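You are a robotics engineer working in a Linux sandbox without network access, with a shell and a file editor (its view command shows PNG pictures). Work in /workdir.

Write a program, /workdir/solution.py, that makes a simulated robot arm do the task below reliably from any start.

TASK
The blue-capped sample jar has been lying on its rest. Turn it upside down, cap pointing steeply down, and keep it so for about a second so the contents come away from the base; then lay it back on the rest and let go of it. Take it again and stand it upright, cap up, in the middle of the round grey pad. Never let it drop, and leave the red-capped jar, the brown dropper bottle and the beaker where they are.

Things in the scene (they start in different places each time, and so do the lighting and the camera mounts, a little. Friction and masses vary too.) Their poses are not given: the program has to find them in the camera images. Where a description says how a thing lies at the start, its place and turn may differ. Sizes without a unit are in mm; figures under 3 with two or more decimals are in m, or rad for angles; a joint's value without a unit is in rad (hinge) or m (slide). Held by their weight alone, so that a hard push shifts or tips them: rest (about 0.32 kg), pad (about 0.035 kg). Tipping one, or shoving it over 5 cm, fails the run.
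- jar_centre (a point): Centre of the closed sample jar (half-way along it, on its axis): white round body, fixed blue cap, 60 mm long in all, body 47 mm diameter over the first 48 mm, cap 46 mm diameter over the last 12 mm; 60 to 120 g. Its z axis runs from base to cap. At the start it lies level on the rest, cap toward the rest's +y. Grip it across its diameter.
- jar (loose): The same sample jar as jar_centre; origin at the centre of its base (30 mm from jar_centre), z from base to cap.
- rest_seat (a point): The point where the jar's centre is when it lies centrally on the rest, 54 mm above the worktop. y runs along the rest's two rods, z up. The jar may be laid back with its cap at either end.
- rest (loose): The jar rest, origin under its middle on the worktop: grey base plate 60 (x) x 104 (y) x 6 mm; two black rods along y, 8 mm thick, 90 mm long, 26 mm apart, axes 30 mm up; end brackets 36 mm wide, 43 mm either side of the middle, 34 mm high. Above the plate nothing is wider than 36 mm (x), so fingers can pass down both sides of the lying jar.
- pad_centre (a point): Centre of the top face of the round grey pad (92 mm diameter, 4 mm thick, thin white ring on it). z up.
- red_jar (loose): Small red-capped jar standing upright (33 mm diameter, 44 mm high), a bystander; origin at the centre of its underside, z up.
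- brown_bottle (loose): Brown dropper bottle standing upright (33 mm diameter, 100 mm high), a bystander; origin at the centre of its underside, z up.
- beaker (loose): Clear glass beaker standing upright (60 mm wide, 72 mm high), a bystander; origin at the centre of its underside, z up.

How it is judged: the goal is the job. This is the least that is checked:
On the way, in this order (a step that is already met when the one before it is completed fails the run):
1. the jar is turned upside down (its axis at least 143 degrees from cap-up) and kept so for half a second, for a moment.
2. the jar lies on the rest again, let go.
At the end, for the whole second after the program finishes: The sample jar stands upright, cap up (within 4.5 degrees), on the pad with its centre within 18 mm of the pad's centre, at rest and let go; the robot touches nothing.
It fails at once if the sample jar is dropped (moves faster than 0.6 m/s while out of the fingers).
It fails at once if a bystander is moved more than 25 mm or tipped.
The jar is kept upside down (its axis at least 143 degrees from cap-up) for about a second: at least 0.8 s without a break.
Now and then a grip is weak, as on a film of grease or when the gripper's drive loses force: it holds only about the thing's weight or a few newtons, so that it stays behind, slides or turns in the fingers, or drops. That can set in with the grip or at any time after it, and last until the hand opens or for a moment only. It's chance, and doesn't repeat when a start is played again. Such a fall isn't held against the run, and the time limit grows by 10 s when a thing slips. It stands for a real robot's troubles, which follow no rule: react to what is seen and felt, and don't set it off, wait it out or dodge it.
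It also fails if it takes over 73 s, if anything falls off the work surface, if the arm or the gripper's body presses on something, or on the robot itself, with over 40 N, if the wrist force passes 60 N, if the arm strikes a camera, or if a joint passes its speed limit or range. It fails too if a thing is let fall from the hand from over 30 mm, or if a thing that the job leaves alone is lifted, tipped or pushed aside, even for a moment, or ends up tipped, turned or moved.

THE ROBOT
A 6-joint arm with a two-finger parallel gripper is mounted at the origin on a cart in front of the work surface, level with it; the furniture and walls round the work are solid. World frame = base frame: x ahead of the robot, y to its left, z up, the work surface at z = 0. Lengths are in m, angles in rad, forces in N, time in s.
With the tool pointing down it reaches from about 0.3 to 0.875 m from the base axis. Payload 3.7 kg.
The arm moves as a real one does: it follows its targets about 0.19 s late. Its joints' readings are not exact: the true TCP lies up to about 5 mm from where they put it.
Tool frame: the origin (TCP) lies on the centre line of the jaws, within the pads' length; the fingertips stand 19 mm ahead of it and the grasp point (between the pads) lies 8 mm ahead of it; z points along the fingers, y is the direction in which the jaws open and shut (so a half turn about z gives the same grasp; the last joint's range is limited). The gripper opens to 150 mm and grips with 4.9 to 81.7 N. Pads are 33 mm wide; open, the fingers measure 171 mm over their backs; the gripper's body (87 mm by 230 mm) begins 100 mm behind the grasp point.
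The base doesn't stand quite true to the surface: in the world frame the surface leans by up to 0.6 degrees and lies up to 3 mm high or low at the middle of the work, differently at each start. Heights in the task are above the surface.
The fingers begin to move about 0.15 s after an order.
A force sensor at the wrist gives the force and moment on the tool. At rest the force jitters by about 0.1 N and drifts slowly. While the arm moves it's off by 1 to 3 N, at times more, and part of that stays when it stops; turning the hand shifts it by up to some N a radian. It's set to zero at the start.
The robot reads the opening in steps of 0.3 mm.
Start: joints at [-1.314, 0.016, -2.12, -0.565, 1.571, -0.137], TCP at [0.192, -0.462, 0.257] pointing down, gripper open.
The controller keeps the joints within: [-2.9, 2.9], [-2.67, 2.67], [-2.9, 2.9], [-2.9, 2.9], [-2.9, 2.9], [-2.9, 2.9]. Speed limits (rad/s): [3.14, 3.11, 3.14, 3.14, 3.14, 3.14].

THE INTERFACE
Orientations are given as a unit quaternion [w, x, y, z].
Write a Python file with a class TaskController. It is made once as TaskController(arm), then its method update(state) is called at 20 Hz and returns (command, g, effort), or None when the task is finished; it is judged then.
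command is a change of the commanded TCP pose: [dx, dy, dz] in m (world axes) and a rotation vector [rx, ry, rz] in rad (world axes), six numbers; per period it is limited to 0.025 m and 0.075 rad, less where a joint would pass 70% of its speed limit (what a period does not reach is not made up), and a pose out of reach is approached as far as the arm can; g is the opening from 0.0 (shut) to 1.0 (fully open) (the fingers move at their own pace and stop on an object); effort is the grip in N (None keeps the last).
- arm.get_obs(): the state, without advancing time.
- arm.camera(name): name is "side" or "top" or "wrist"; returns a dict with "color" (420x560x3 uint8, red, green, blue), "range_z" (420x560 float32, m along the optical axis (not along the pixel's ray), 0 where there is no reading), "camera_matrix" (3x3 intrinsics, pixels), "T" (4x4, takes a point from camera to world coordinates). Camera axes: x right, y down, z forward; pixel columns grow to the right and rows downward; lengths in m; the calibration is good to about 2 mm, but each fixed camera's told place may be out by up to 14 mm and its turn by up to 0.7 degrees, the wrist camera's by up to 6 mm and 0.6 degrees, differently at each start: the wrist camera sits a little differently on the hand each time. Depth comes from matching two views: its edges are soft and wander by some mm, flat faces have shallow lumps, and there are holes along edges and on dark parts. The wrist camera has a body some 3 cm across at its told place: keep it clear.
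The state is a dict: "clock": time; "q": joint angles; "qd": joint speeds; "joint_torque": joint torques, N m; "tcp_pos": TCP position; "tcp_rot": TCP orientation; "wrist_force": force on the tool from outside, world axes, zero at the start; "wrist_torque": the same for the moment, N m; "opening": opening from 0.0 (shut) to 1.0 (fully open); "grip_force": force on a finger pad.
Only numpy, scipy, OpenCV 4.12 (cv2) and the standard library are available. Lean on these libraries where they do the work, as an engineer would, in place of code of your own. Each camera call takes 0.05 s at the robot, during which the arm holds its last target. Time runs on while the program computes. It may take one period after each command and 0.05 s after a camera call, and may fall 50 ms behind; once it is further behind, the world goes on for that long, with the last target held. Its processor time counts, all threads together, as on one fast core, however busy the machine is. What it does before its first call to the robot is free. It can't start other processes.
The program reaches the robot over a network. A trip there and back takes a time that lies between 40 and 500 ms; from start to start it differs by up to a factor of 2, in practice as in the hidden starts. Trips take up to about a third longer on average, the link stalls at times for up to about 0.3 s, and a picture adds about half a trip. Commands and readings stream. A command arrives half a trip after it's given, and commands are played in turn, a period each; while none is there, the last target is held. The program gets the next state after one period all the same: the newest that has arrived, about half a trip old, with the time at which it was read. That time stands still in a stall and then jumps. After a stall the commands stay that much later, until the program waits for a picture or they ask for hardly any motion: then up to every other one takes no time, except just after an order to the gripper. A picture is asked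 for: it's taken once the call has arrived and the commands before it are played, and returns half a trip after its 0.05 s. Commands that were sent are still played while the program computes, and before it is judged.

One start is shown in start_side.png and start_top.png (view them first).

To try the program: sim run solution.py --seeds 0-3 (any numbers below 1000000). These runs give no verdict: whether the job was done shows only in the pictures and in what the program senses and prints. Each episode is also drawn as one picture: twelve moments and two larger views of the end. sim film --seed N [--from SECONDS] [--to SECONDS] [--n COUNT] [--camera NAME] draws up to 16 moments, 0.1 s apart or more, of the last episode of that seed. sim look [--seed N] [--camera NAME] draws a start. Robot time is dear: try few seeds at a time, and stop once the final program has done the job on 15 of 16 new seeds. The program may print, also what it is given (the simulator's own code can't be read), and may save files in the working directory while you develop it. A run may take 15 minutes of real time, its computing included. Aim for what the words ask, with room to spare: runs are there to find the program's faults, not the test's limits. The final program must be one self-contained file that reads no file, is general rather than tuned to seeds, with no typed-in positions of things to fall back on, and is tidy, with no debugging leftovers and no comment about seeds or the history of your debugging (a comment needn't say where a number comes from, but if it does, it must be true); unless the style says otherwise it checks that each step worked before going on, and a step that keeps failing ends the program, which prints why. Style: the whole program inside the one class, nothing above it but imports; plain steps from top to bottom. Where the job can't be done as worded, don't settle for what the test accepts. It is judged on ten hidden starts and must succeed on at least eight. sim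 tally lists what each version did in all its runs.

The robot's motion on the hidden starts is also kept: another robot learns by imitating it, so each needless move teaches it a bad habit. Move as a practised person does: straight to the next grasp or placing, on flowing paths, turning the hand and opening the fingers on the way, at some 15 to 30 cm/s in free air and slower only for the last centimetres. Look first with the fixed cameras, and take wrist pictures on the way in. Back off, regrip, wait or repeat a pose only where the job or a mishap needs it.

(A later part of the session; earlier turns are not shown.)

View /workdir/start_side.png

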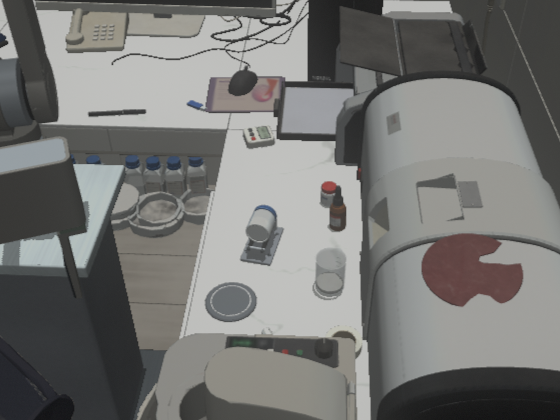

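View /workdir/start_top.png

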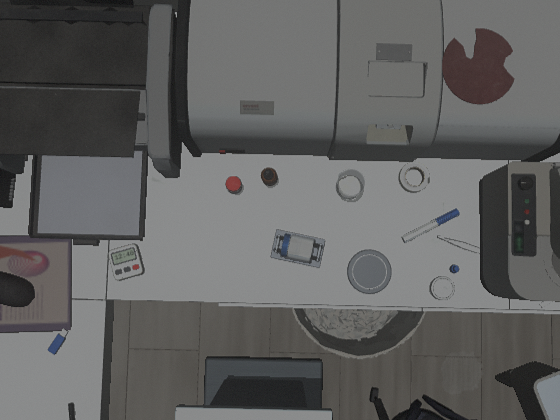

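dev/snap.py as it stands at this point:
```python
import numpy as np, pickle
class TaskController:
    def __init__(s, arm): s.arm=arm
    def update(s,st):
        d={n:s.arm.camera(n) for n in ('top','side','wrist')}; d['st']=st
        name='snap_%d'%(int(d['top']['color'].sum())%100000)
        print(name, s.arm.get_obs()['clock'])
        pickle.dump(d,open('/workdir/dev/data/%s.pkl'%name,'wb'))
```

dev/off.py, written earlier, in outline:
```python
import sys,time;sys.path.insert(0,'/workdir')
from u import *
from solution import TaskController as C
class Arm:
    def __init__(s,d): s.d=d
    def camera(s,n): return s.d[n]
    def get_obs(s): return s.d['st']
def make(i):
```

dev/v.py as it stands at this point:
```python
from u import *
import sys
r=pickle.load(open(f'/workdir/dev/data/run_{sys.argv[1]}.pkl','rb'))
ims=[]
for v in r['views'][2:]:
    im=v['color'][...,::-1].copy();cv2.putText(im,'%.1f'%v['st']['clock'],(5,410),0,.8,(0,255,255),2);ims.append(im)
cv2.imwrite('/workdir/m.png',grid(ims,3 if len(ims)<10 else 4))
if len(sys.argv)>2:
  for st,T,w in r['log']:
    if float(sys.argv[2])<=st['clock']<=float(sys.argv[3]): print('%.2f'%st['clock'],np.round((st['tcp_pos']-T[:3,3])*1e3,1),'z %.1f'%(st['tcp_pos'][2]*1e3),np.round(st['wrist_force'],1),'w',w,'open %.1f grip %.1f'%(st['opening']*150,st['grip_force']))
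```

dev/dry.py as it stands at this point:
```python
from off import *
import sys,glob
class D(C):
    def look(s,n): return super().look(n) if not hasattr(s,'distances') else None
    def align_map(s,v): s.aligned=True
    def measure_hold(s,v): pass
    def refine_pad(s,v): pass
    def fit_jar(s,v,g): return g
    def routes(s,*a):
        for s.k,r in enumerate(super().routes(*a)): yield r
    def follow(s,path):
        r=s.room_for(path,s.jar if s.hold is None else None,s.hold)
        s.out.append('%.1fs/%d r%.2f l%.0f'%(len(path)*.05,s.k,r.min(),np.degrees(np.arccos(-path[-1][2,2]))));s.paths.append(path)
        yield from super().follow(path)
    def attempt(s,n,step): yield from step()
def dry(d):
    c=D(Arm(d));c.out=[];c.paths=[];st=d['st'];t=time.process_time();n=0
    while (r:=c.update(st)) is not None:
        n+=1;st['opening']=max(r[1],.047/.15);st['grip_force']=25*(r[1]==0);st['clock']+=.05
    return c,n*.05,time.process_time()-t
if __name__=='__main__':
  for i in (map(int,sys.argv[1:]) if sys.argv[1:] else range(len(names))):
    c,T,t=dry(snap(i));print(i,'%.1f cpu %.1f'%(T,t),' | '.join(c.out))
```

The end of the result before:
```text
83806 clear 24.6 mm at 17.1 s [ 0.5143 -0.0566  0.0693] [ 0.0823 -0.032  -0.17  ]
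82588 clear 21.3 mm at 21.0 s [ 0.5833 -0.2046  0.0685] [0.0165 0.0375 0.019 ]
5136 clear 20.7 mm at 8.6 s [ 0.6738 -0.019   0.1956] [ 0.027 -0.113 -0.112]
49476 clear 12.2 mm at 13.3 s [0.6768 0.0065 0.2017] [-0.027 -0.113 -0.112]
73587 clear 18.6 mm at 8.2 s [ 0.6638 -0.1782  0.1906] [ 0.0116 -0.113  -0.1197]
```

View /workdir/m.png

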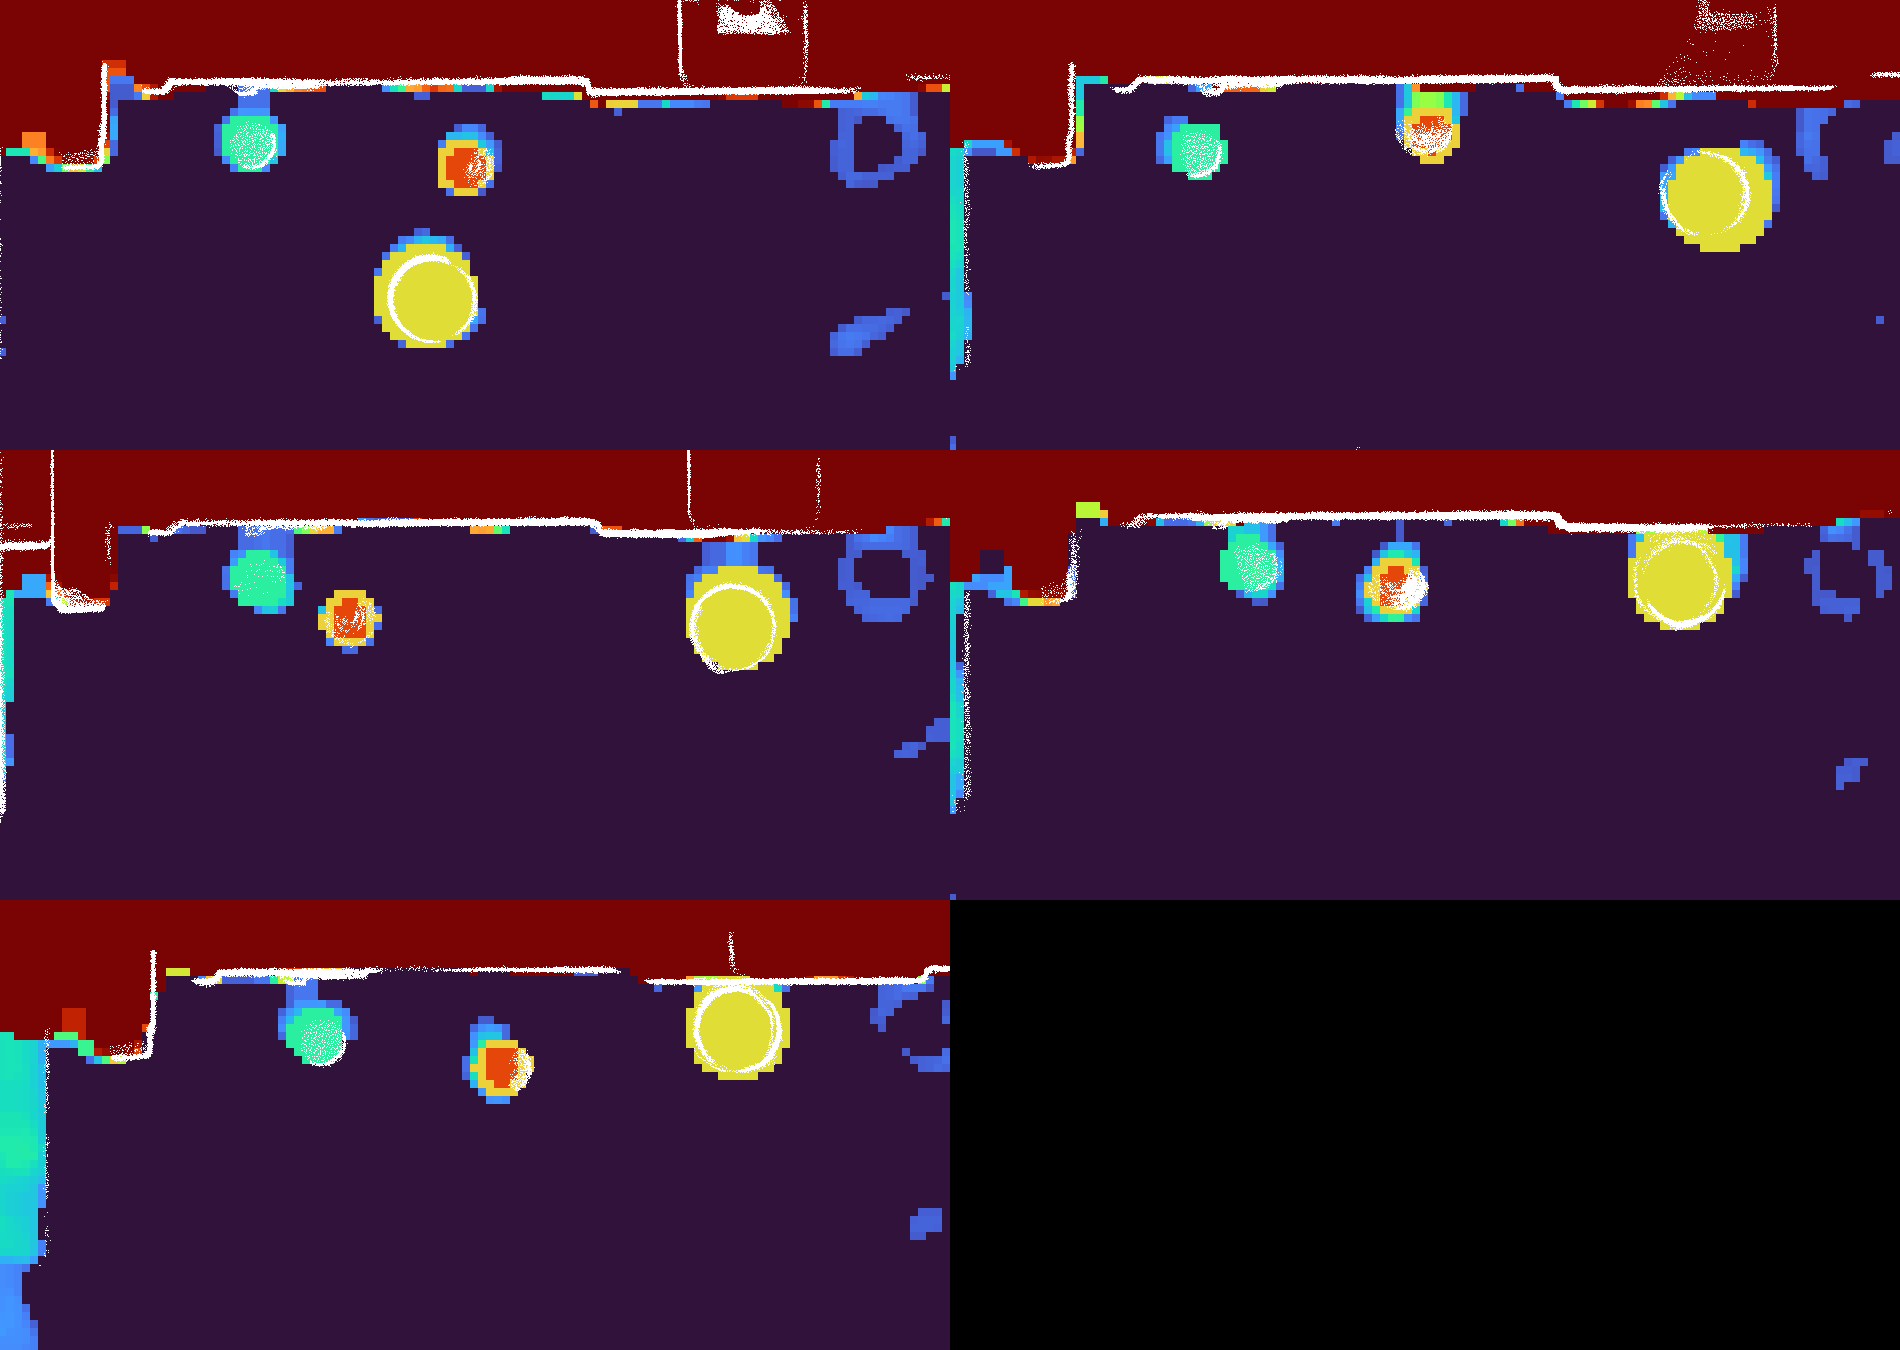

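```bash
cd /workdir; sim run dev/snap.py --seeds 16-63 | grep snap_ | sed 's/.*snap_\([0-9]*\).*/\1/' | paste -sd, > dev/more.txt; cat dev/more.txt; sed -i "s/^def snap/names+=[$(cat dev/more.txt)]\ndef snap/" dev/u.py; export OMP_NUM_THREADS=1 OPENBLAS_NUM_THREADS=1; python3 dev/dry.py $(seq 16 63) | grep -v Done
cat > dev/maps.py <<'E'
from off import *
ims=[]
for i in range(int(sys.argv[1]),int(sys.argv[2])):
    d=snap(i)
    try: c=make(i)
    except RuntimeError as e: print(i,e);continue
    if c.ring[0]<2*c.ring[1] or c.likeness[0]<.4: print(i,np.round(c.ring,3),np.round(c.likeness,2))
    v=d['top'];im=v['color'][...,::-1].copy();P=cloud(v);z0=np.median(P[200:260,200:360,2])
    def f(p):
        q=v['camera_matrix']@c.to_frame(v['T'],np.array(p)+[0,0,z0]);return tuple((q[:2]/q[2]).astype(int))
    for h,col in((.072,(0,255,255)),(.1,(0,0,255)),(.044,(0,255,0))):
        ij=np.argwhere(c.tops==h).mean(0)*.005+c.map_corner[:2];cv2.circle(im,f([*ij,h/2]),16 if h==.072 else 10,col)
    cv2.circle(im,f(c.pad),3,(255,0,255),-1);cv2.arrowedLine(im,f(c.seat[:3,3]-.06*c.seat[:3,2]),f(c.seat[:3,3]+.06*c.seat[:3,2]),(0,0,255),1)
    im=im[120:310,130:450].copy();cv2.putText(im,str(i),(3,185),0,.6,(255,255,0),2);ims.append(im)
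cv2.imwrite('/workdir/m.png',grid(ims,6))
E
python3 dev/maps.py 16 64
```

View /workdir/m.png

```text
8886,73370,11108,97985,43551,80180,39104,62086,80231,3125,2248,24530,33935,38106,36400,46204,97823,54751,81433,31685,4812,57580,78011,83167,32765,35340,197,87611,86201,49920,56923,30727,18521,10420,45088,61489,66594,84050,25687,87781,41739,77833,24811,69317,97449,58402,50541,67401
16 14.8 cpu 1.3 2.1s/0 r2.08 l25 | 1.1s/0 r0.99 l25 | 2.4s/0 r1.09 l65 | 1.6s/0 r0.97 l25 | 0.8s/0 r0.98 l25 | 1.3s/0 r0.61 l38 | 2.7s/0 r1.00 l55 | 0.8s/0 r1.00 l55 | 0.9s/0 r1.00 l55
17 16.6 cpu 0.9 2.8s/0 r1.53 l40 | 1.1s/0 r2.08 l40 | 2.9s/0 r1.39 l40 | 1.6s/0 r1.66 l40 | 0.9s/0 r2.08 l40 | 2.2s/8 r1.63 l40 | 2.4s/0 r1.69 l50 | 0.8s/0 r1.11 l50 | 0.9s/0 r1.12 l50
18 15.4 cpu 0.8 2.0s/0 r2.08 l30 | 1.1s/0 r0.89 l30 | 2.1s/0 r1.11 l50 | 1.6s/1 r0.96 l30 | 0.8s/0 r0.88 l30 | 2.0s/1 r0.80 l40 | 3.0s/0 r1.86 l50 | 0.8s/0 r1.53 l50 | 0.9s/0 r1.53 l50
19 15.0 cpu 0.6 2.1s/0 r2.08 l35 | 1.1s/0 r1.85 l35 | 2.2s/0 r2.07 l45 | 1.6s/0 r1.36 l35 | 0.8s/0 r2.08 l35 | 1.6s/0 r0.91 l40 | 2.8s/0 r1.75 l50 | 0.8s/0 r1.04 l50 | 0.9s/0 r1.05 l50
20 14.6 cpu 0.4 2.0s/0 r2.08 l35 | 1.1s/0 r1.54 l35 | 2.1s/0 r2.08 l45 | 1.6s/0 r1.06 l35 | 0.8s/0 r1.54 l35 | 1.6s/0 r0.92 l40 | 2.7s/0 r1.57 l50 | 0.8s/0 r1.26 l50 | 0.9s/0 r1.26 l50
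21 15.9 cpu 0.5 2.7s/0 r1.85 l40 | 1.1s/0 r1.02 l40 | 2.8s/0 r1.12 l41 | 1.6s/1 r1.07 l40 | 0.8s/0 r1.02 l40 | 2.1s/2 r0.81 l38 | 2.0s/0 r0.85 l55 | 0.8s/0 r0.91 l55 | 0.9s/0 r0.91 l55
22 15.1 cpu 0.5 2.1s/0 r2.08 l35 | 1.1s/0 r1.85 l35 | 2.2s/0 r2.08 l45 | 1.6s/0 r1.47 l35 | 0.8s/0 r1.84 l35 | 1.6s/0 r1.39 l40 | 3.0s/0 r0.97 l50 | 0.8s/0 r0.92 l50 | 0.9s/0 r0.92 l50
23 18.2 cpu 0.6 2.9s/0 r1.81 l35 | 1.1s/0 r0.96 l35 | 3.0s/0 r1.28 l47 | 1.7s/4 r1.26 l35 | 0.8s/0 r0.94 l35 | 3.7s/2 r0.94 l28 | 2.4s/0 r1.45 l70 | 0.8s/0 r1.04 l70 | 0.9s/0 r1.04 l70
24 14.7 cpu 0.5 2.0s/0 r1.75 l30 | 1.1s/0 r1.03 l30 | 2.1s/0 r1.46 l50 | 1.7s/2 r0.87 l30 | 0.8s/0 r1.02 l30 | 1.6s/0 r0.81 l40 | 2.8s/0 r0.97 l50 | 0.8s/0 r0.91 l50 | 0.9s/0 r0.91 l50
25 14.2 cpu 0.5 2.1s/0 r2.08 l35 | 1.1s/0 r1.21 l35 | 2.2s/0 r2.08 l45 | 1.6s/0 r2.08 l35 | 0.8s/0 r1.10 l35 | 1.6s/0 r1.10 l45 | 2.1s/0 r1.13 l45 | 0.8s/0 r1.04 l45 | 0.9s/0 r1.04 l45
26 15.2 cpu 0.9 2.8s/0 r1.47 l18 | 1.1s/0 r0.83 l18 | 2.9s/0 r1.11 l70 | 1.6s/0 r0.90 l18 | 0.8s/0 r0.83 l18 | 1.3s/0 r0.76 l33 | 2.1s/0 r0.90 l60 | 0.8s/21 r0.14 l60 | 0.9s/21 r0.60 l60
27 13.8 cpu 0.6 1.7s/0 r2.08 l25 | 1.1s/0 r1.40 l25 | 1.8s/0 r2.08 l55 | 1.6s/0 r2.08 l25 | 0.8s/0 r1.40 l25 | 1.5s/0 r1.41 l40 | 2.6s/0 r1.92 l50 | 0.9s/0 r1.28 l50 | 0.9s/0 r1.28 l50
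Stopped: there is no clear path.
28 0.0 cpu 0.5 
29 14.8 cpu 0.6 2.2s/0 r1.99 l35 | 1.1s/0 r1.24 l35 | 2.4s/0 r1.35 l45 | 1.6s/0 r1.02 l35 | 0.8s/0 r1.24 l35 | 2.1s/1 r0.93 l40 | 1.9s/0 r1.16 l50 | 0.8s/0 r1.04 l50 | 0.9s/0 r1.04 l50
30 14.1 cpu 0.5 2.2s/0 r2.08 l35 | 1.1s/0 r1.81 l35 | 2.4s/0 r2.08 l45 | 1.6s/0 r2.08 l35 | 0.8s/0 r1.34 l35 | 1.6s/0 r1.62 l40 | 1.8s/0 r1.22 l50 | 0.8s/0 r1.18 l50 | 0.9s/0 r1.18 l50
31 15.9 cpu 0.5 2.2s/0 r2.08 l36 | 1.1s/0 r1.02 l36 | 2.4s/0 r1.39 l45 | 1.7s/2 r0.91 l36 | 0.8s/0 r0.94 l36 | 2.1s/1 r0.79 l40 | 2.9s/0 r1.10 l50 | 0.8s/0 r1.03 l50 | 0.9s/0 r1.03 l50
32 15.5 cpu 0.5 2.1s/0 r2.08 l35 | 1.1s/0 r1.64 l35 | 2.2s/0 r2.08 l45 | 1.6s/0 r2.08 l35 | 0.8s/0 r1.65 l35 | 1.7s/0 r1.50 l50 | 3.2s/21 r0.61 l40 | 0.8s/0 r0.96 l40 | 0.9s/0 r0.96 l40
33 15.8 cpu 0.7 2.2s/0 r2.08 l33 | 1.1s/0 r0.95 l33 | 2.4s/0 r1.02 l50 | 1.6s/1 r0.92 l33 | 0.8s/0 r0.95 l33 | 1.9s/1 r0.78 l31 | 3.0s/0 r0.93 l60 | 0.8s/0 r0.86 l60 | 0.9s/0 r0.87 l60
34 15.0 cpu 0.6 2.5s/0 r2.08 l35 | 1.1s/0 r1.32 l35 | 2.6s/0 r2.08 l45 | 1.6s/0 r2.08 l35 | 0.8s/0 r1.22 l35 | 1.6s/0 r0.99 l45 | 2.1s/0 r2.08 l45 | 0.8s/0 r1.03 l45 | 0.9s/0 r1.03 l45
35 15.1 cpu 0.7 2.0s/0 r2.08 l27 | 1.1s/0 r0.93 l27 | 2.1s/0 r1.17 l56 | 1.7s/4 r1.18 l27 | 0.8s/0 r0.92 l27 | 2.2s/1 r0.88 l40 | 2.5s/0 r2.08 l50 | 0.8s/0 r1.09 l50 | 0.9s/0 r1.09 l50
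36 17.9 cpu 0.7 2.8s/0 r1.78 l31 | 1.1s/0 r1.02 l31 | 3.0s/0 r0.96 l51 | 1.6s/4 r0.95 l31 | 0.8s/0 r1.00 l31 | 3.6s/2 r1.02 l25 | 2.2s/0 r1.95 l70 | 0.8s/0 r1.31 l70 | 0.9s/0 r1.31 l70
37 14.8 cpu 0.5 1.9s/0 r2.08 l35 | 1.1s/0 r2.08 l35 | 2.0s/0 r2.08 l46 | 1.6s/0 r2.08 l35 | 0.8s/0 r2.08 l35 | 1.8s/0 r2.08 l35 | 2.9s/0 r1.75 l55 | 0.8s/0 r1.31 l55 | 0.9s/0 r1.32 l55
38 15.6 cpu 0.5 2.6s/0 r2.08 l35 | 1.1s/0 r2.08 l35 | 2.8s/0 r1.63 l45 | 1.6s/0 r2.08 l35 | 0.8s/0 r2.08 l35 | 1.7s/0 r2.08 l45 | 2.4s/0 r1.25 l45 | 0.8s/0 r0.93 l45 | 0.9s/0 r0.94 l45
39 15.0 cpu 0.5 2.0s/0 r2.08 l35 | 1.1s/0 r2.08 l35 | 2.1s/0 r2.08 l45 | 1.6s/0 r2.08 l35 | 0.8s/0 r2.08 l35 | 1.6s/0 r1.45 l45 | 3.0s/0 r1.48 l45 | 0.8s/0 r1.17 l45 | 0.9s/0 r1.17 l45
40 13.9 cpu 0.4 1.8s/0 r2.08 l35 | 1.1s/0 r2.08 l35 | 1.9s/0 r2.08 l45 | 1.6s/0 r2.08 l35 | 0.8s/0 r1.44 l35 | 1.6s/0 r2.00 l40 | 2.4s/0 r1.79 l50 | 0.8s/0 r1.28 l50 | 0.9s/0 r1.28 l50
41 14.8 cpu 1.0 2.5s/0 r2.08 l25 | 1.1s/0 r0.83 l25 | 2.6s/0 r0.89 l75 | 1.6s/0 r0.89 l25 | 0.8s/0 r0.83 l25 | 1.3s/0 r0.83 l36 | 2.1s/0 r1.61 l55 | 0.9s/0 r1.21 l55 | 0.9s/0 r1.22 l55
42 16.1 cpu 1.1 2.7s/0 r2.08 l27 | 1.1s/0 r0.89 l27 | 2.9s/0 r0.98 l55 | 1.6s/4 r0.98 l27 | 0.8s/0 r0.89 l27 | 1.3s/0 r0.78 l36 | 2.9s/0 r1.38 l55 | 0.8s/0 r0.87 l55 | 0.9s/0 r0.88 l55
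43 14.5 cpu 0.7 2.2s/0 r2.08 l35 | 1.1s/0 r1.54 l35 | 2.4s/0 r2.08 l45 | 1.6s/0 r2.08 l35 | 0.8s/0 r1.53 l35 | 1.8s/0 r1.53 l40 | 1.9s/0 r1.33 l50 | 0.8s/0 r1.12 l50 | 0.9s/0 r1.12 l50
44 14.5 cpu 0.7 2.4s/0 r2.08 l25 | 1.1s/0 r1.03 l25 | 2.5s/0 r2.08 l55 | 1.6s/0 r1.14 l25 | 0.8s/0 r1.03 l25 | 1.4s/0 r1.01 l40 | 1.9s/0 r1.47 l50 | 0.8s/0 r1.47 l50 | 0.9s/0 r1.47 l50
45 15.2 cpu 0.6 2.4s/0 r2.08 l18 | 1.1s/0 r0.78 l18 | 2.5s/0 r0.97 l65 | 1.6s/1 r0.97 l18 | 0.8s/0 r0.77 l18 | 1.9s/1 r0.77 l40 | 2.1s/0 r2.08 l50 | 0.8s/0 r1.14 l50 | 0.9s/0 r1.14 l50
46 14.8 cpu 0.9 2.7s/0 r1.90 l18 | 1.1s/0 r1.08 l18 | 2.8s/0 r1.13 l70 | 1.6s/0 r0.87 l18 | 0.8s/0 r0.91 l18 | 1.3s/0 r0.99 l38 | 1.8s/0 r1.43 l55 | 0.8s/0 r1.42 l55 | 0.9s/0 r1.42 l55
47 15.6 cpu 0.9 2.7s/0 r2.08 l30 | 1.1s/0 r0.85 l30 | 2.9s/0 r1.23 l51 | 1.6s/0 r0.85 l30 | 0.8s/0 r0.85 l30 | 1.4s/0 r0.71 l31 | 2.4s/0 r2.08 l60 | 0.8s/0 r0.94 l60 | 0.9s/0 r0.95 l60
48 14.7 cpu 1.3 2.3s/0 r2.08 l22 | 1.1s/0 r1.06 l22 | 2.5s/0 r0.87 l70 | 1.6s/0 r0.90 l22 | 0.8s/0 r1.03 l22 | 1.3s/0 r0.91 l36 | 2.2s/0 r2.08 l55 | 0.9s/0 r1.40 l55 | 0.9s/0 r1.40 l55
49 16.0 cpu 0.6 2.9s/0 r1.91 l27 | 1.1s/0 r0.89 l27 | 3.0s/0 r2.08 l55 | 1.6s/4 r1.11 l27 | 0.8s/0 r0.88 l27 | 2.0s/8 r0.86 l41 | 1.8s/0 r1.34 l50 | 0.8s/0 r1.34 l50 | 0.9s/0 r1.34 l50
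50 14.9 cpu 1.0 2.3s/0 r2.08 l28 | 1.1s/0 r0.79 l28 | 2.5s/0 r1.06 l60 | 1.7s/1 r1.06 l28 | 0.8s/0 r0.79 l28 | 1.4s/0 r0.64 l40 | 2.2s/0 r2.08 l50 | 0.9s/0 r1.74 l50 | 0.9s/0 r1.74 l50
51 14.5 cpu 0.7 1.9s/0 r2.08 l35 | 1.1s/0 r1.95 l35 | 2.0s/0 r2.08 l45 | 1.6s/0 r2.08 l35 | 0.8s/0 r2.08 l35 | 1.6s/0 r1.83 l45 | 2.8s/0 r0.92 l45 | 0.8s/0 r0.88 l45 | 0.9s/0 r0.88 l45
52 14.7 cpu 0.7 1.9s/0 r2.08 l35 | 1.1s/0 r2.08 l35 | 2.0s/0 r2.08 l45 | 1.6s/0 r2.08 l35 | 0.8s/0 r2.08 l35 | 1.7s/0 r1.31 l45 | 2.9s/0 r1.28 l45 | 0.8s/0 r0.98 l45 | 0.9s/0 r0.98 l45
53 15.5 cpu 0.7 2.2s/0 r2.08 l35 | 1.1s/0 r1.94 l35 | 2.3s/0 r2.08 l46 | 1.6s/0 r2.08 l35 | 0.8s/0 r1.93 l35 | 1.8s/0 r1.86 l40 | 2.9s/0 r1.29 l50 | 0.8s/0 r1.27 l50 | 0.9s/0 r1.27 l50
54 15.7 cpu 0.7 2.1s/0 r2.08 l31 | 1.1s/0 r0.91 l31 | 2.3s/0 r1.51 l50 | 1.7s/2 r0.89 l31 | 0.8s/0 r0.91 l31 | 2.0s/1 r0.91 l40 | 2.9s/0 r1.56 l50 | 0.8s/0 r0.93 l50 | 0.9s/0 r0.93 l50
55 15.6 cpu 0.9 2.0s/0 r2.08 l36 | 1.1s/0 r0.54 l35 | 2.1s/0 r1.20 l45 | 1.6s/1 r0.92 l36 | 0.8s/0 r0.56 l36 | 2.3s/2 r0.56 l51 | 2.9s/0 r1.87 l40 | 0.8s/0 r1.03 l40 | 0.9s/0 r1.03 l40
56 15.6 cpu 0.8 2.8s/0 r1.94 l28 | 1.1s/0 r0.97 l28 | 3.0s/0 r1.25 l60 | 1.6s/0 r1.06 l28 | 0.8s/0 r0.96 l28 | 1.3s/0 r0.83 l38 | 2.3s/0 r2.08 l55 | 0.8s/0 r0.99 l55 | 0.9s/0 r0.99 l55
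57 15.0 cpu 0.8 2.3s/0 r2.08 l22 | 1.1s/0 r0.92 l22 | 2.5s/0 r1.04 l60 | 1.6s/4 r1.04 l22 | 0.8s/0 r0.92 l22 | 1.9s/1 r0.86 l40 | 2.1s/0 r1.17 l50 | 0.8s/0 r1.11 l50 | 0.9s/0 r1.11 l50
58 14.5 cpu 0.6 1.7s/0 r2.08 l35 | 1.1s/0 r1.41 l35 | 1.9s/0 r2.08 l45 | 1.6s/0 r1.65 l35 | 0.8s/0 r1.44 l35 | 1.7s/0 r1.45 l45 | 3.0s/0 r0.96 l45 | 0.8s/0 r0.96 l45 | 0.9s/0 r0.96 l45
59 14.6 cpu 0.8 2.1s/0 r2.08 l28 | 1.1s/0 r0.93 l28 | 2.3s/0 r0.81 l60 | 1.6s/0 r0.99 l28 | 0.8s/0 r0.93 l28 | 1.3s/0 r0.75 l36 | 2.6s/0 r1.66 l55 | 0.8s/0 r0.96 l55 | 0.9s/0 r0.96 l55
60 15.7 cpu 0.6 2.2s/0 r2.08 l35 | 1.1s/0 r1.03 l35 | 2.3s/0 r2.08 l45 | 1.6s/0 r2.08 l35 | 0.8s/0 r1.01 l35 | 1.9s/0 r1.01 l45 | 3.1s/0 r1.00 l45 | 0.8s/0 r0.92 l45 | 0.9s/0 r0.92 l45
61 14.7 cpu 0.5 1.9s/0 r1.99 l35 | 1.1s/0 r1.41 l35 | 2.0s/0 r2.08 l45 | 1.6s/0 r1.35 l35 | 0.8s/0 r1.41 l35 | 1.8s/0 r1.34 l40 | 2.8s/0 r1.52 l50 | 0.8s/0 r0.95 l50 | 0.9s/0 r0.96 l50
62 14.2 cpu 0.6 1.7s/0 r2.08 l35 | 1.1s/0 r1.43 l35 | 1.9s/0 r2.08 l45 | 1.6s/0 r1.62 l35 | 0.8s/0 r1.47 l35 | 1.6s/0 r1.47 l40 | 2.8s/0 r1.42 l50 | 0.8s/0 r1.04 l50 | 0.9s/0 r1.04 l50
63 15.2 cpu 0.9 1.9s/0 r2.08 l27 | 1.1s/0 r0.55 l31 | 2.1s/0 r0.96 l50 | 1.6s/4 r0.96 l31 | 0.8s/0 r0.55 l31 | 2.2s/1 r0.55 l45 | 2.8s/0 r1.51 l45 | 0.8s/0 r1.05 l45 | 0.9s/0 r1.05 l45
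21 [0.01  0.007] [0.51 0.13]
27 [0.019 0.011] [0.58 0.15]
31 [0.013 0.007] [0.54 0.12]
33 [0.013 0.007] [0.58 0.13]
41 [0.018 0.012] [0.54 0.13]
44 [0.019 0.009] [0.55 0.13]
46 [0.014 0.008] [0.55 0.13]
55 [0.018 0.01 ] [0.56 0.13]
```

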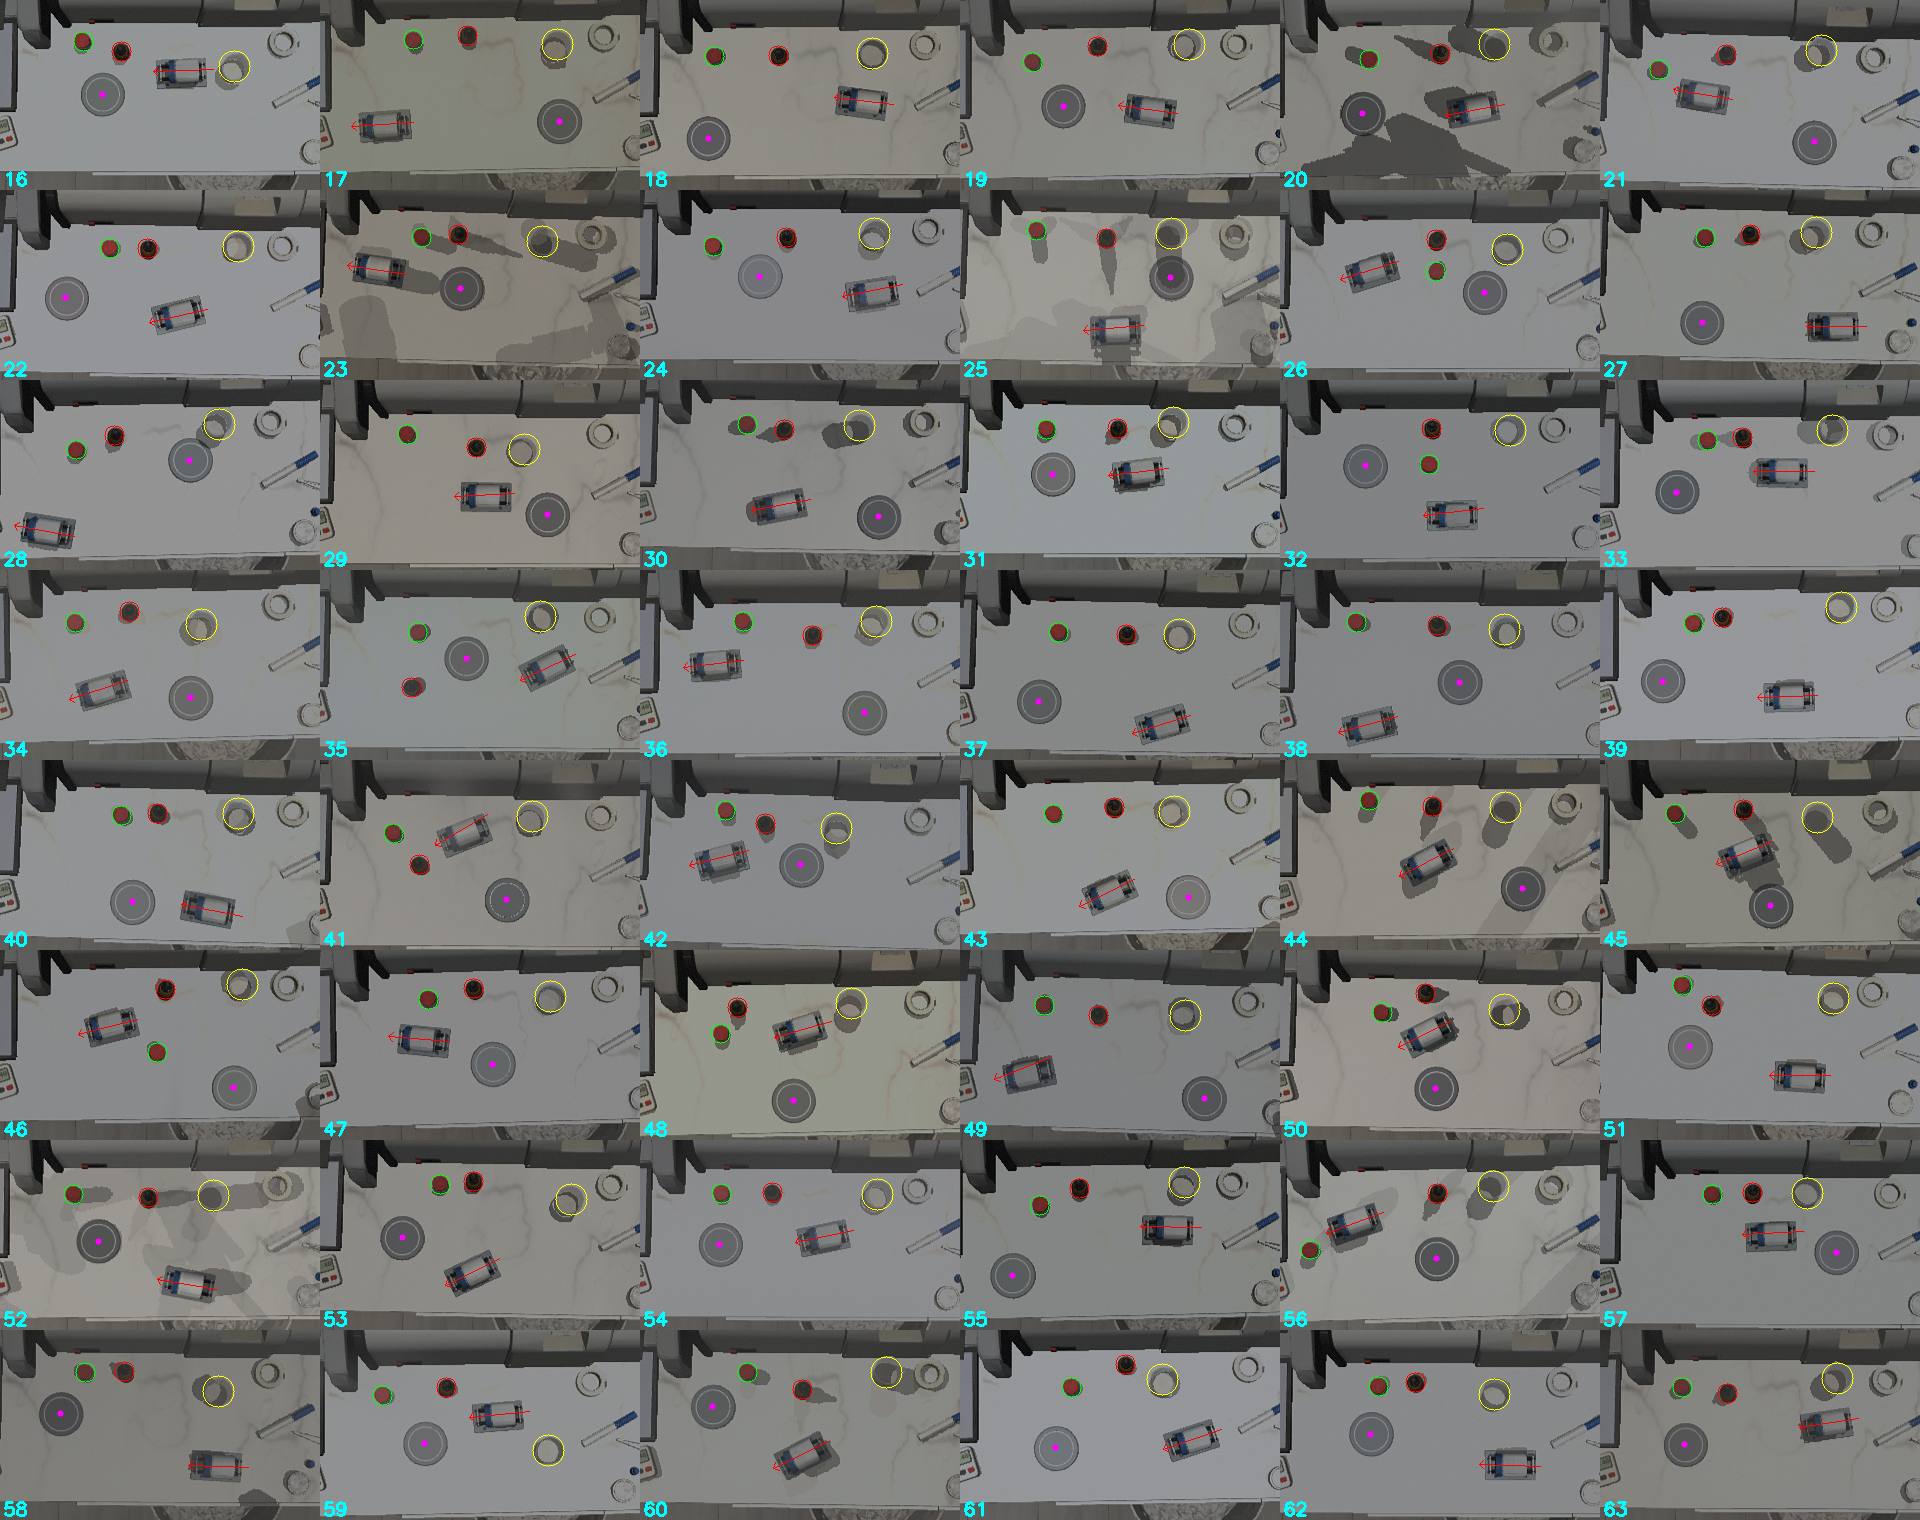

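```bash
cd /workdir; sed -i "s/n+=1;st\['opening'\]/n+=1;st['tcp_pos']=c.target[:3,3];st['tcp_rot']=R.from_matrix(c.target[:3,:3]).as_quat(scalar_first=True);st['opening']/" dev/dry.py; export OMP_NUM_THREADS=1 OPENBLAS_NUM_THREADS=1; python3 dev/dry.py 26 28 32 23 36 4 14; cd dev; cat > f.py <<'E'
from off import *
c=make(55)
for depth in (.007,.013):
  for slant in range(-10,51,10):
    s=np.radians(slant);h=c.hold_from(depth*c.UP,np.array([-np.cos(s),0,np.sin(s)]))
    sp=c.pose(np.zeros(3),R.from_euler('z',np.radians(np.arange(0,360,5))[:,None]).as_matrix())
    P=c.jar@sp@np.linalg.inv(h);P=P[(P[:,2,2]<-.4)&(P[:,2,1]<.05)&(P[:,2,1]>-.62)];P=P[np.argsort(-P[:,2,1])]
    body=c.body_points@P[:,:3,:3].transpose(0,2,1)+P[:,None,:3,3]
    print(depth,slant,np.round(c.room_for(P,c.jar,seated=True),2),np.round(c.scene_distance(body).min(1)*1e3))
c=make(28);g=c.plan_grasp(c.jar,[c.upside_down,c.on_rest])[0];v=c.viewpoint(g);print(desc(c,g),desc(c,v),v,c.joints(v))
for r in c.routes(c.target,v,False):
    p=c.trace(r);print(None if p is None else c.room_for(p).min(),end=' ')
c=make(26);print(c.pad,c.tops[int((c.pad[0]-.25)/.005)-10:,int((c.pad[1]+.62)/.005)-10:][:21,:21].max())
E
python3 f.py
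```

```text
Done: the jar stands on the pad.
26 14.2 cpu 1.2 2.8s/0 r1.47 l18 | 1.1s/0 r0.83 l18 | 1.8s/0 r0.84 l70 | 1.6s/0 r0.90 l18 | 0.8s/0 r0.83 l18 | 1.3s/0 r0.76 l33 | 2.1s/1 r0.77 l60 | 0.8s/21 r0.14 l60 | 0.9s/21 r0.60 l60
Stopped: there is no clear path.
28 0.0 cpu 0.8 
Done: the jar stands on the pad.
32 13.9 cpu 0.9 2.1s/0 r2.08 l35 | 1.1s/0 r1.64 l35 | 1.8s/0 r1.64 l45 | 1.6s/0 r2.08 l35 | 0.8s/0 r1.65 l35 | 1.7s/0 r1.50 l50 | 2.1s/0 r0.91 l40 | 0.8s/0 r0.96 l40 | 0.9s/0 r0.96 l40
Done: the jar stands on the pad.
23 16.9 cpu 1.0 2.9s/0 r1.81 l35 | 1.1s/0 r0.96 l35 | 1.9s/4 r0.96 l47 | 1.7s/4 r1.26 l35 | 0.8s/0 r0.94 l35 | 3.7s/2 r0.94 l28 | 2.1s/0 r1.17 l70 | 0.8s/0 r1.43 l70 | 0.9s/0 r1.43 l70
Done: the jar stands on the pad.
36 16.9 cpu 0.7 2.8s/0 r1.78 l31 | 1.1s/0 r1.02 l31 | 1.9s/4 r0.95 l51 | 1.6s/4 r0.95 l31 | 0.8s/0 r1.00 l31 | 3.6s/2 r1.02 l25 | 2.4s/0 r1.02 l70 | 0.8s/0 r1.33 l70 | 0.9s/0 r1.34 l70
Done: the jar stands on the pad.
4 16.9 cpu 1.2 2.5s/0 r1.99 l40 | 1.1s/0 r2.08 l40 | 1.9s/0 r2.08 l40 | 1.6s/0 r2.08 l40 | 0.9s/0 r2.08 l40 | 3.6s/2 r1.53 l55 | 2.8s/0 r0.79 l35 | 0.8s/0 r0.72 l35 | 0.9s/0 r0.72 l35
Done: the jar stands on the pad.
14 15.4 cpu 1.3 2.3s/0 r2.08 l27 | 1.1s/0 r1.13 l27 | 1.9s/0 r0.84 l70 | 1.7s/1 r1.01 l27 | 0.8s/0 r1.12 l27 | 1.3s/0 r1.04 l41 | 3.5s/5 r0.91 l50 | 0.8s/0 r1.15 l50 | 0.9s/0 r1.15 l50
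0.007 -10 [ 0.36  0.52  0.51  0.52  0.2  -0.59 -5.12 -5.12] [ 9. 20. 33. 46. 58. 72. 85. 98.]
0.007 0 [ 0.41  0.52  0.5   0.5   0.51  0.18 -5.12 -5.12] [ 10.  21.  33.  47.  61.  75.  89. 100.]
0.007 10 [ 0.41  0.54  0.51  0.5   0.2  -0.59 -1.18 -0.97] [10. 22. 34. 47. 61. 75. 89. 99.]
0.007 20 [ 0.44  0.55  0.55  0.52 -0.23 -0.76 -0.95 -0.89] [11. 22. 35. 48. 61. 73. 86. 97.]
0.007 30 [ 0.48  0.55  0.56  0.29 -0.29 -0.38 -0.94 -0.9 ] [12. 23. 35. 45. 55. 66. 71. 69.]
0.007 40 [ 0.52  0.54  0.55  0.24 -0.16 -0.04 -0.81 -0.98] [13. 23. 31. 39. 47. 50. 50. 49.]
0.007 50 [ 0.55  0.53  0.53  0.25 -0.06 -0.21 -0.99 -1.01] [15. 20. 26. 32. 34. 35. 35. 36.]
0.013 -10 [ 0.4   0.55  0.56  0.59  0.63  0.69 -5.12 -5.12] [ 10.  22.  35.  48.  61.  76.  90. 100.]
0.013 0 [ 0.41  0.55  0.55  0.56  0.59  0.64 -5.12 -5.12] [ 10.  22.  36.  50.  65.  79.  93. 100.]
0.013 10 [ 0.42  0.54  0.53  0.54  0.56  0.6   0.51 -0.15] [ 10.  23.  36.  51.  65.  80.  93. 100.]
0.013 20 [ 0.45  0.56  0.55  0.55  0.56  0.41 -0.33 -0.9 ] [11. 24. 38. 51. 64. 78. 90. 97.]
0.013 30 [ 0.53  0.55  0.56  0.57  0.53 -0.26 -1.04 -0.82] [13. 25. 36. 46. 57. 69. 67. 66.]
0.013 40 [ 0.54  0.55  0.54  0.56  0.08 -0.7  -1.02 -0.29] [15. 23. 31. 39. 45. 47. 46. 45.]
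0.013 50 [ 0.54  0.54  0.54  0.5  -0.18 -0.8  -0.59 -0.36] [15. 20. 26. 30. 30. 30. 30. 32.]
lean 35 roll   5 room 2.08 q [-0.2  0.7 -2.7 -1.7  2.2  1.6] lean 35 roll   5 room 2.08 q [-0.2  0.1 -2.6 -1.1  2.2  1.5] [[-0.2153 -0.9754  0.0466  0.4128]
 [-0.7919  0.2023  0.5761  0.1255]
 [-0.5714  0.0872 -0.816   0.1521]
 [ 0.      0.      0.      1.    ]] [-0.228   0.141  -2.6057 -1.0722  2.1794  1.5422]
-0.29269606164973816 -0.41104230693642385 -0.3145429398710681 -0.29239703800147787 -1.4590696953318771 -1.6542147657645911 -1.7034652387789795 -1.457834616825714 -1.6552570373903523 -1.7022002863034429 -0.41244704550978395 -0.3148181558741381 -0.2926235543269745 -2.4899725835618924 -2.937991696177925 -3.055405474356728 -2.235599408176171 -2.6252079519921487 -2.7267186519858364 -2.9846666639018857 -3.5447776693584365 -3.694770207167041 [ 0.5008 -0.16    0.004 ] 0.013146624900400639
```

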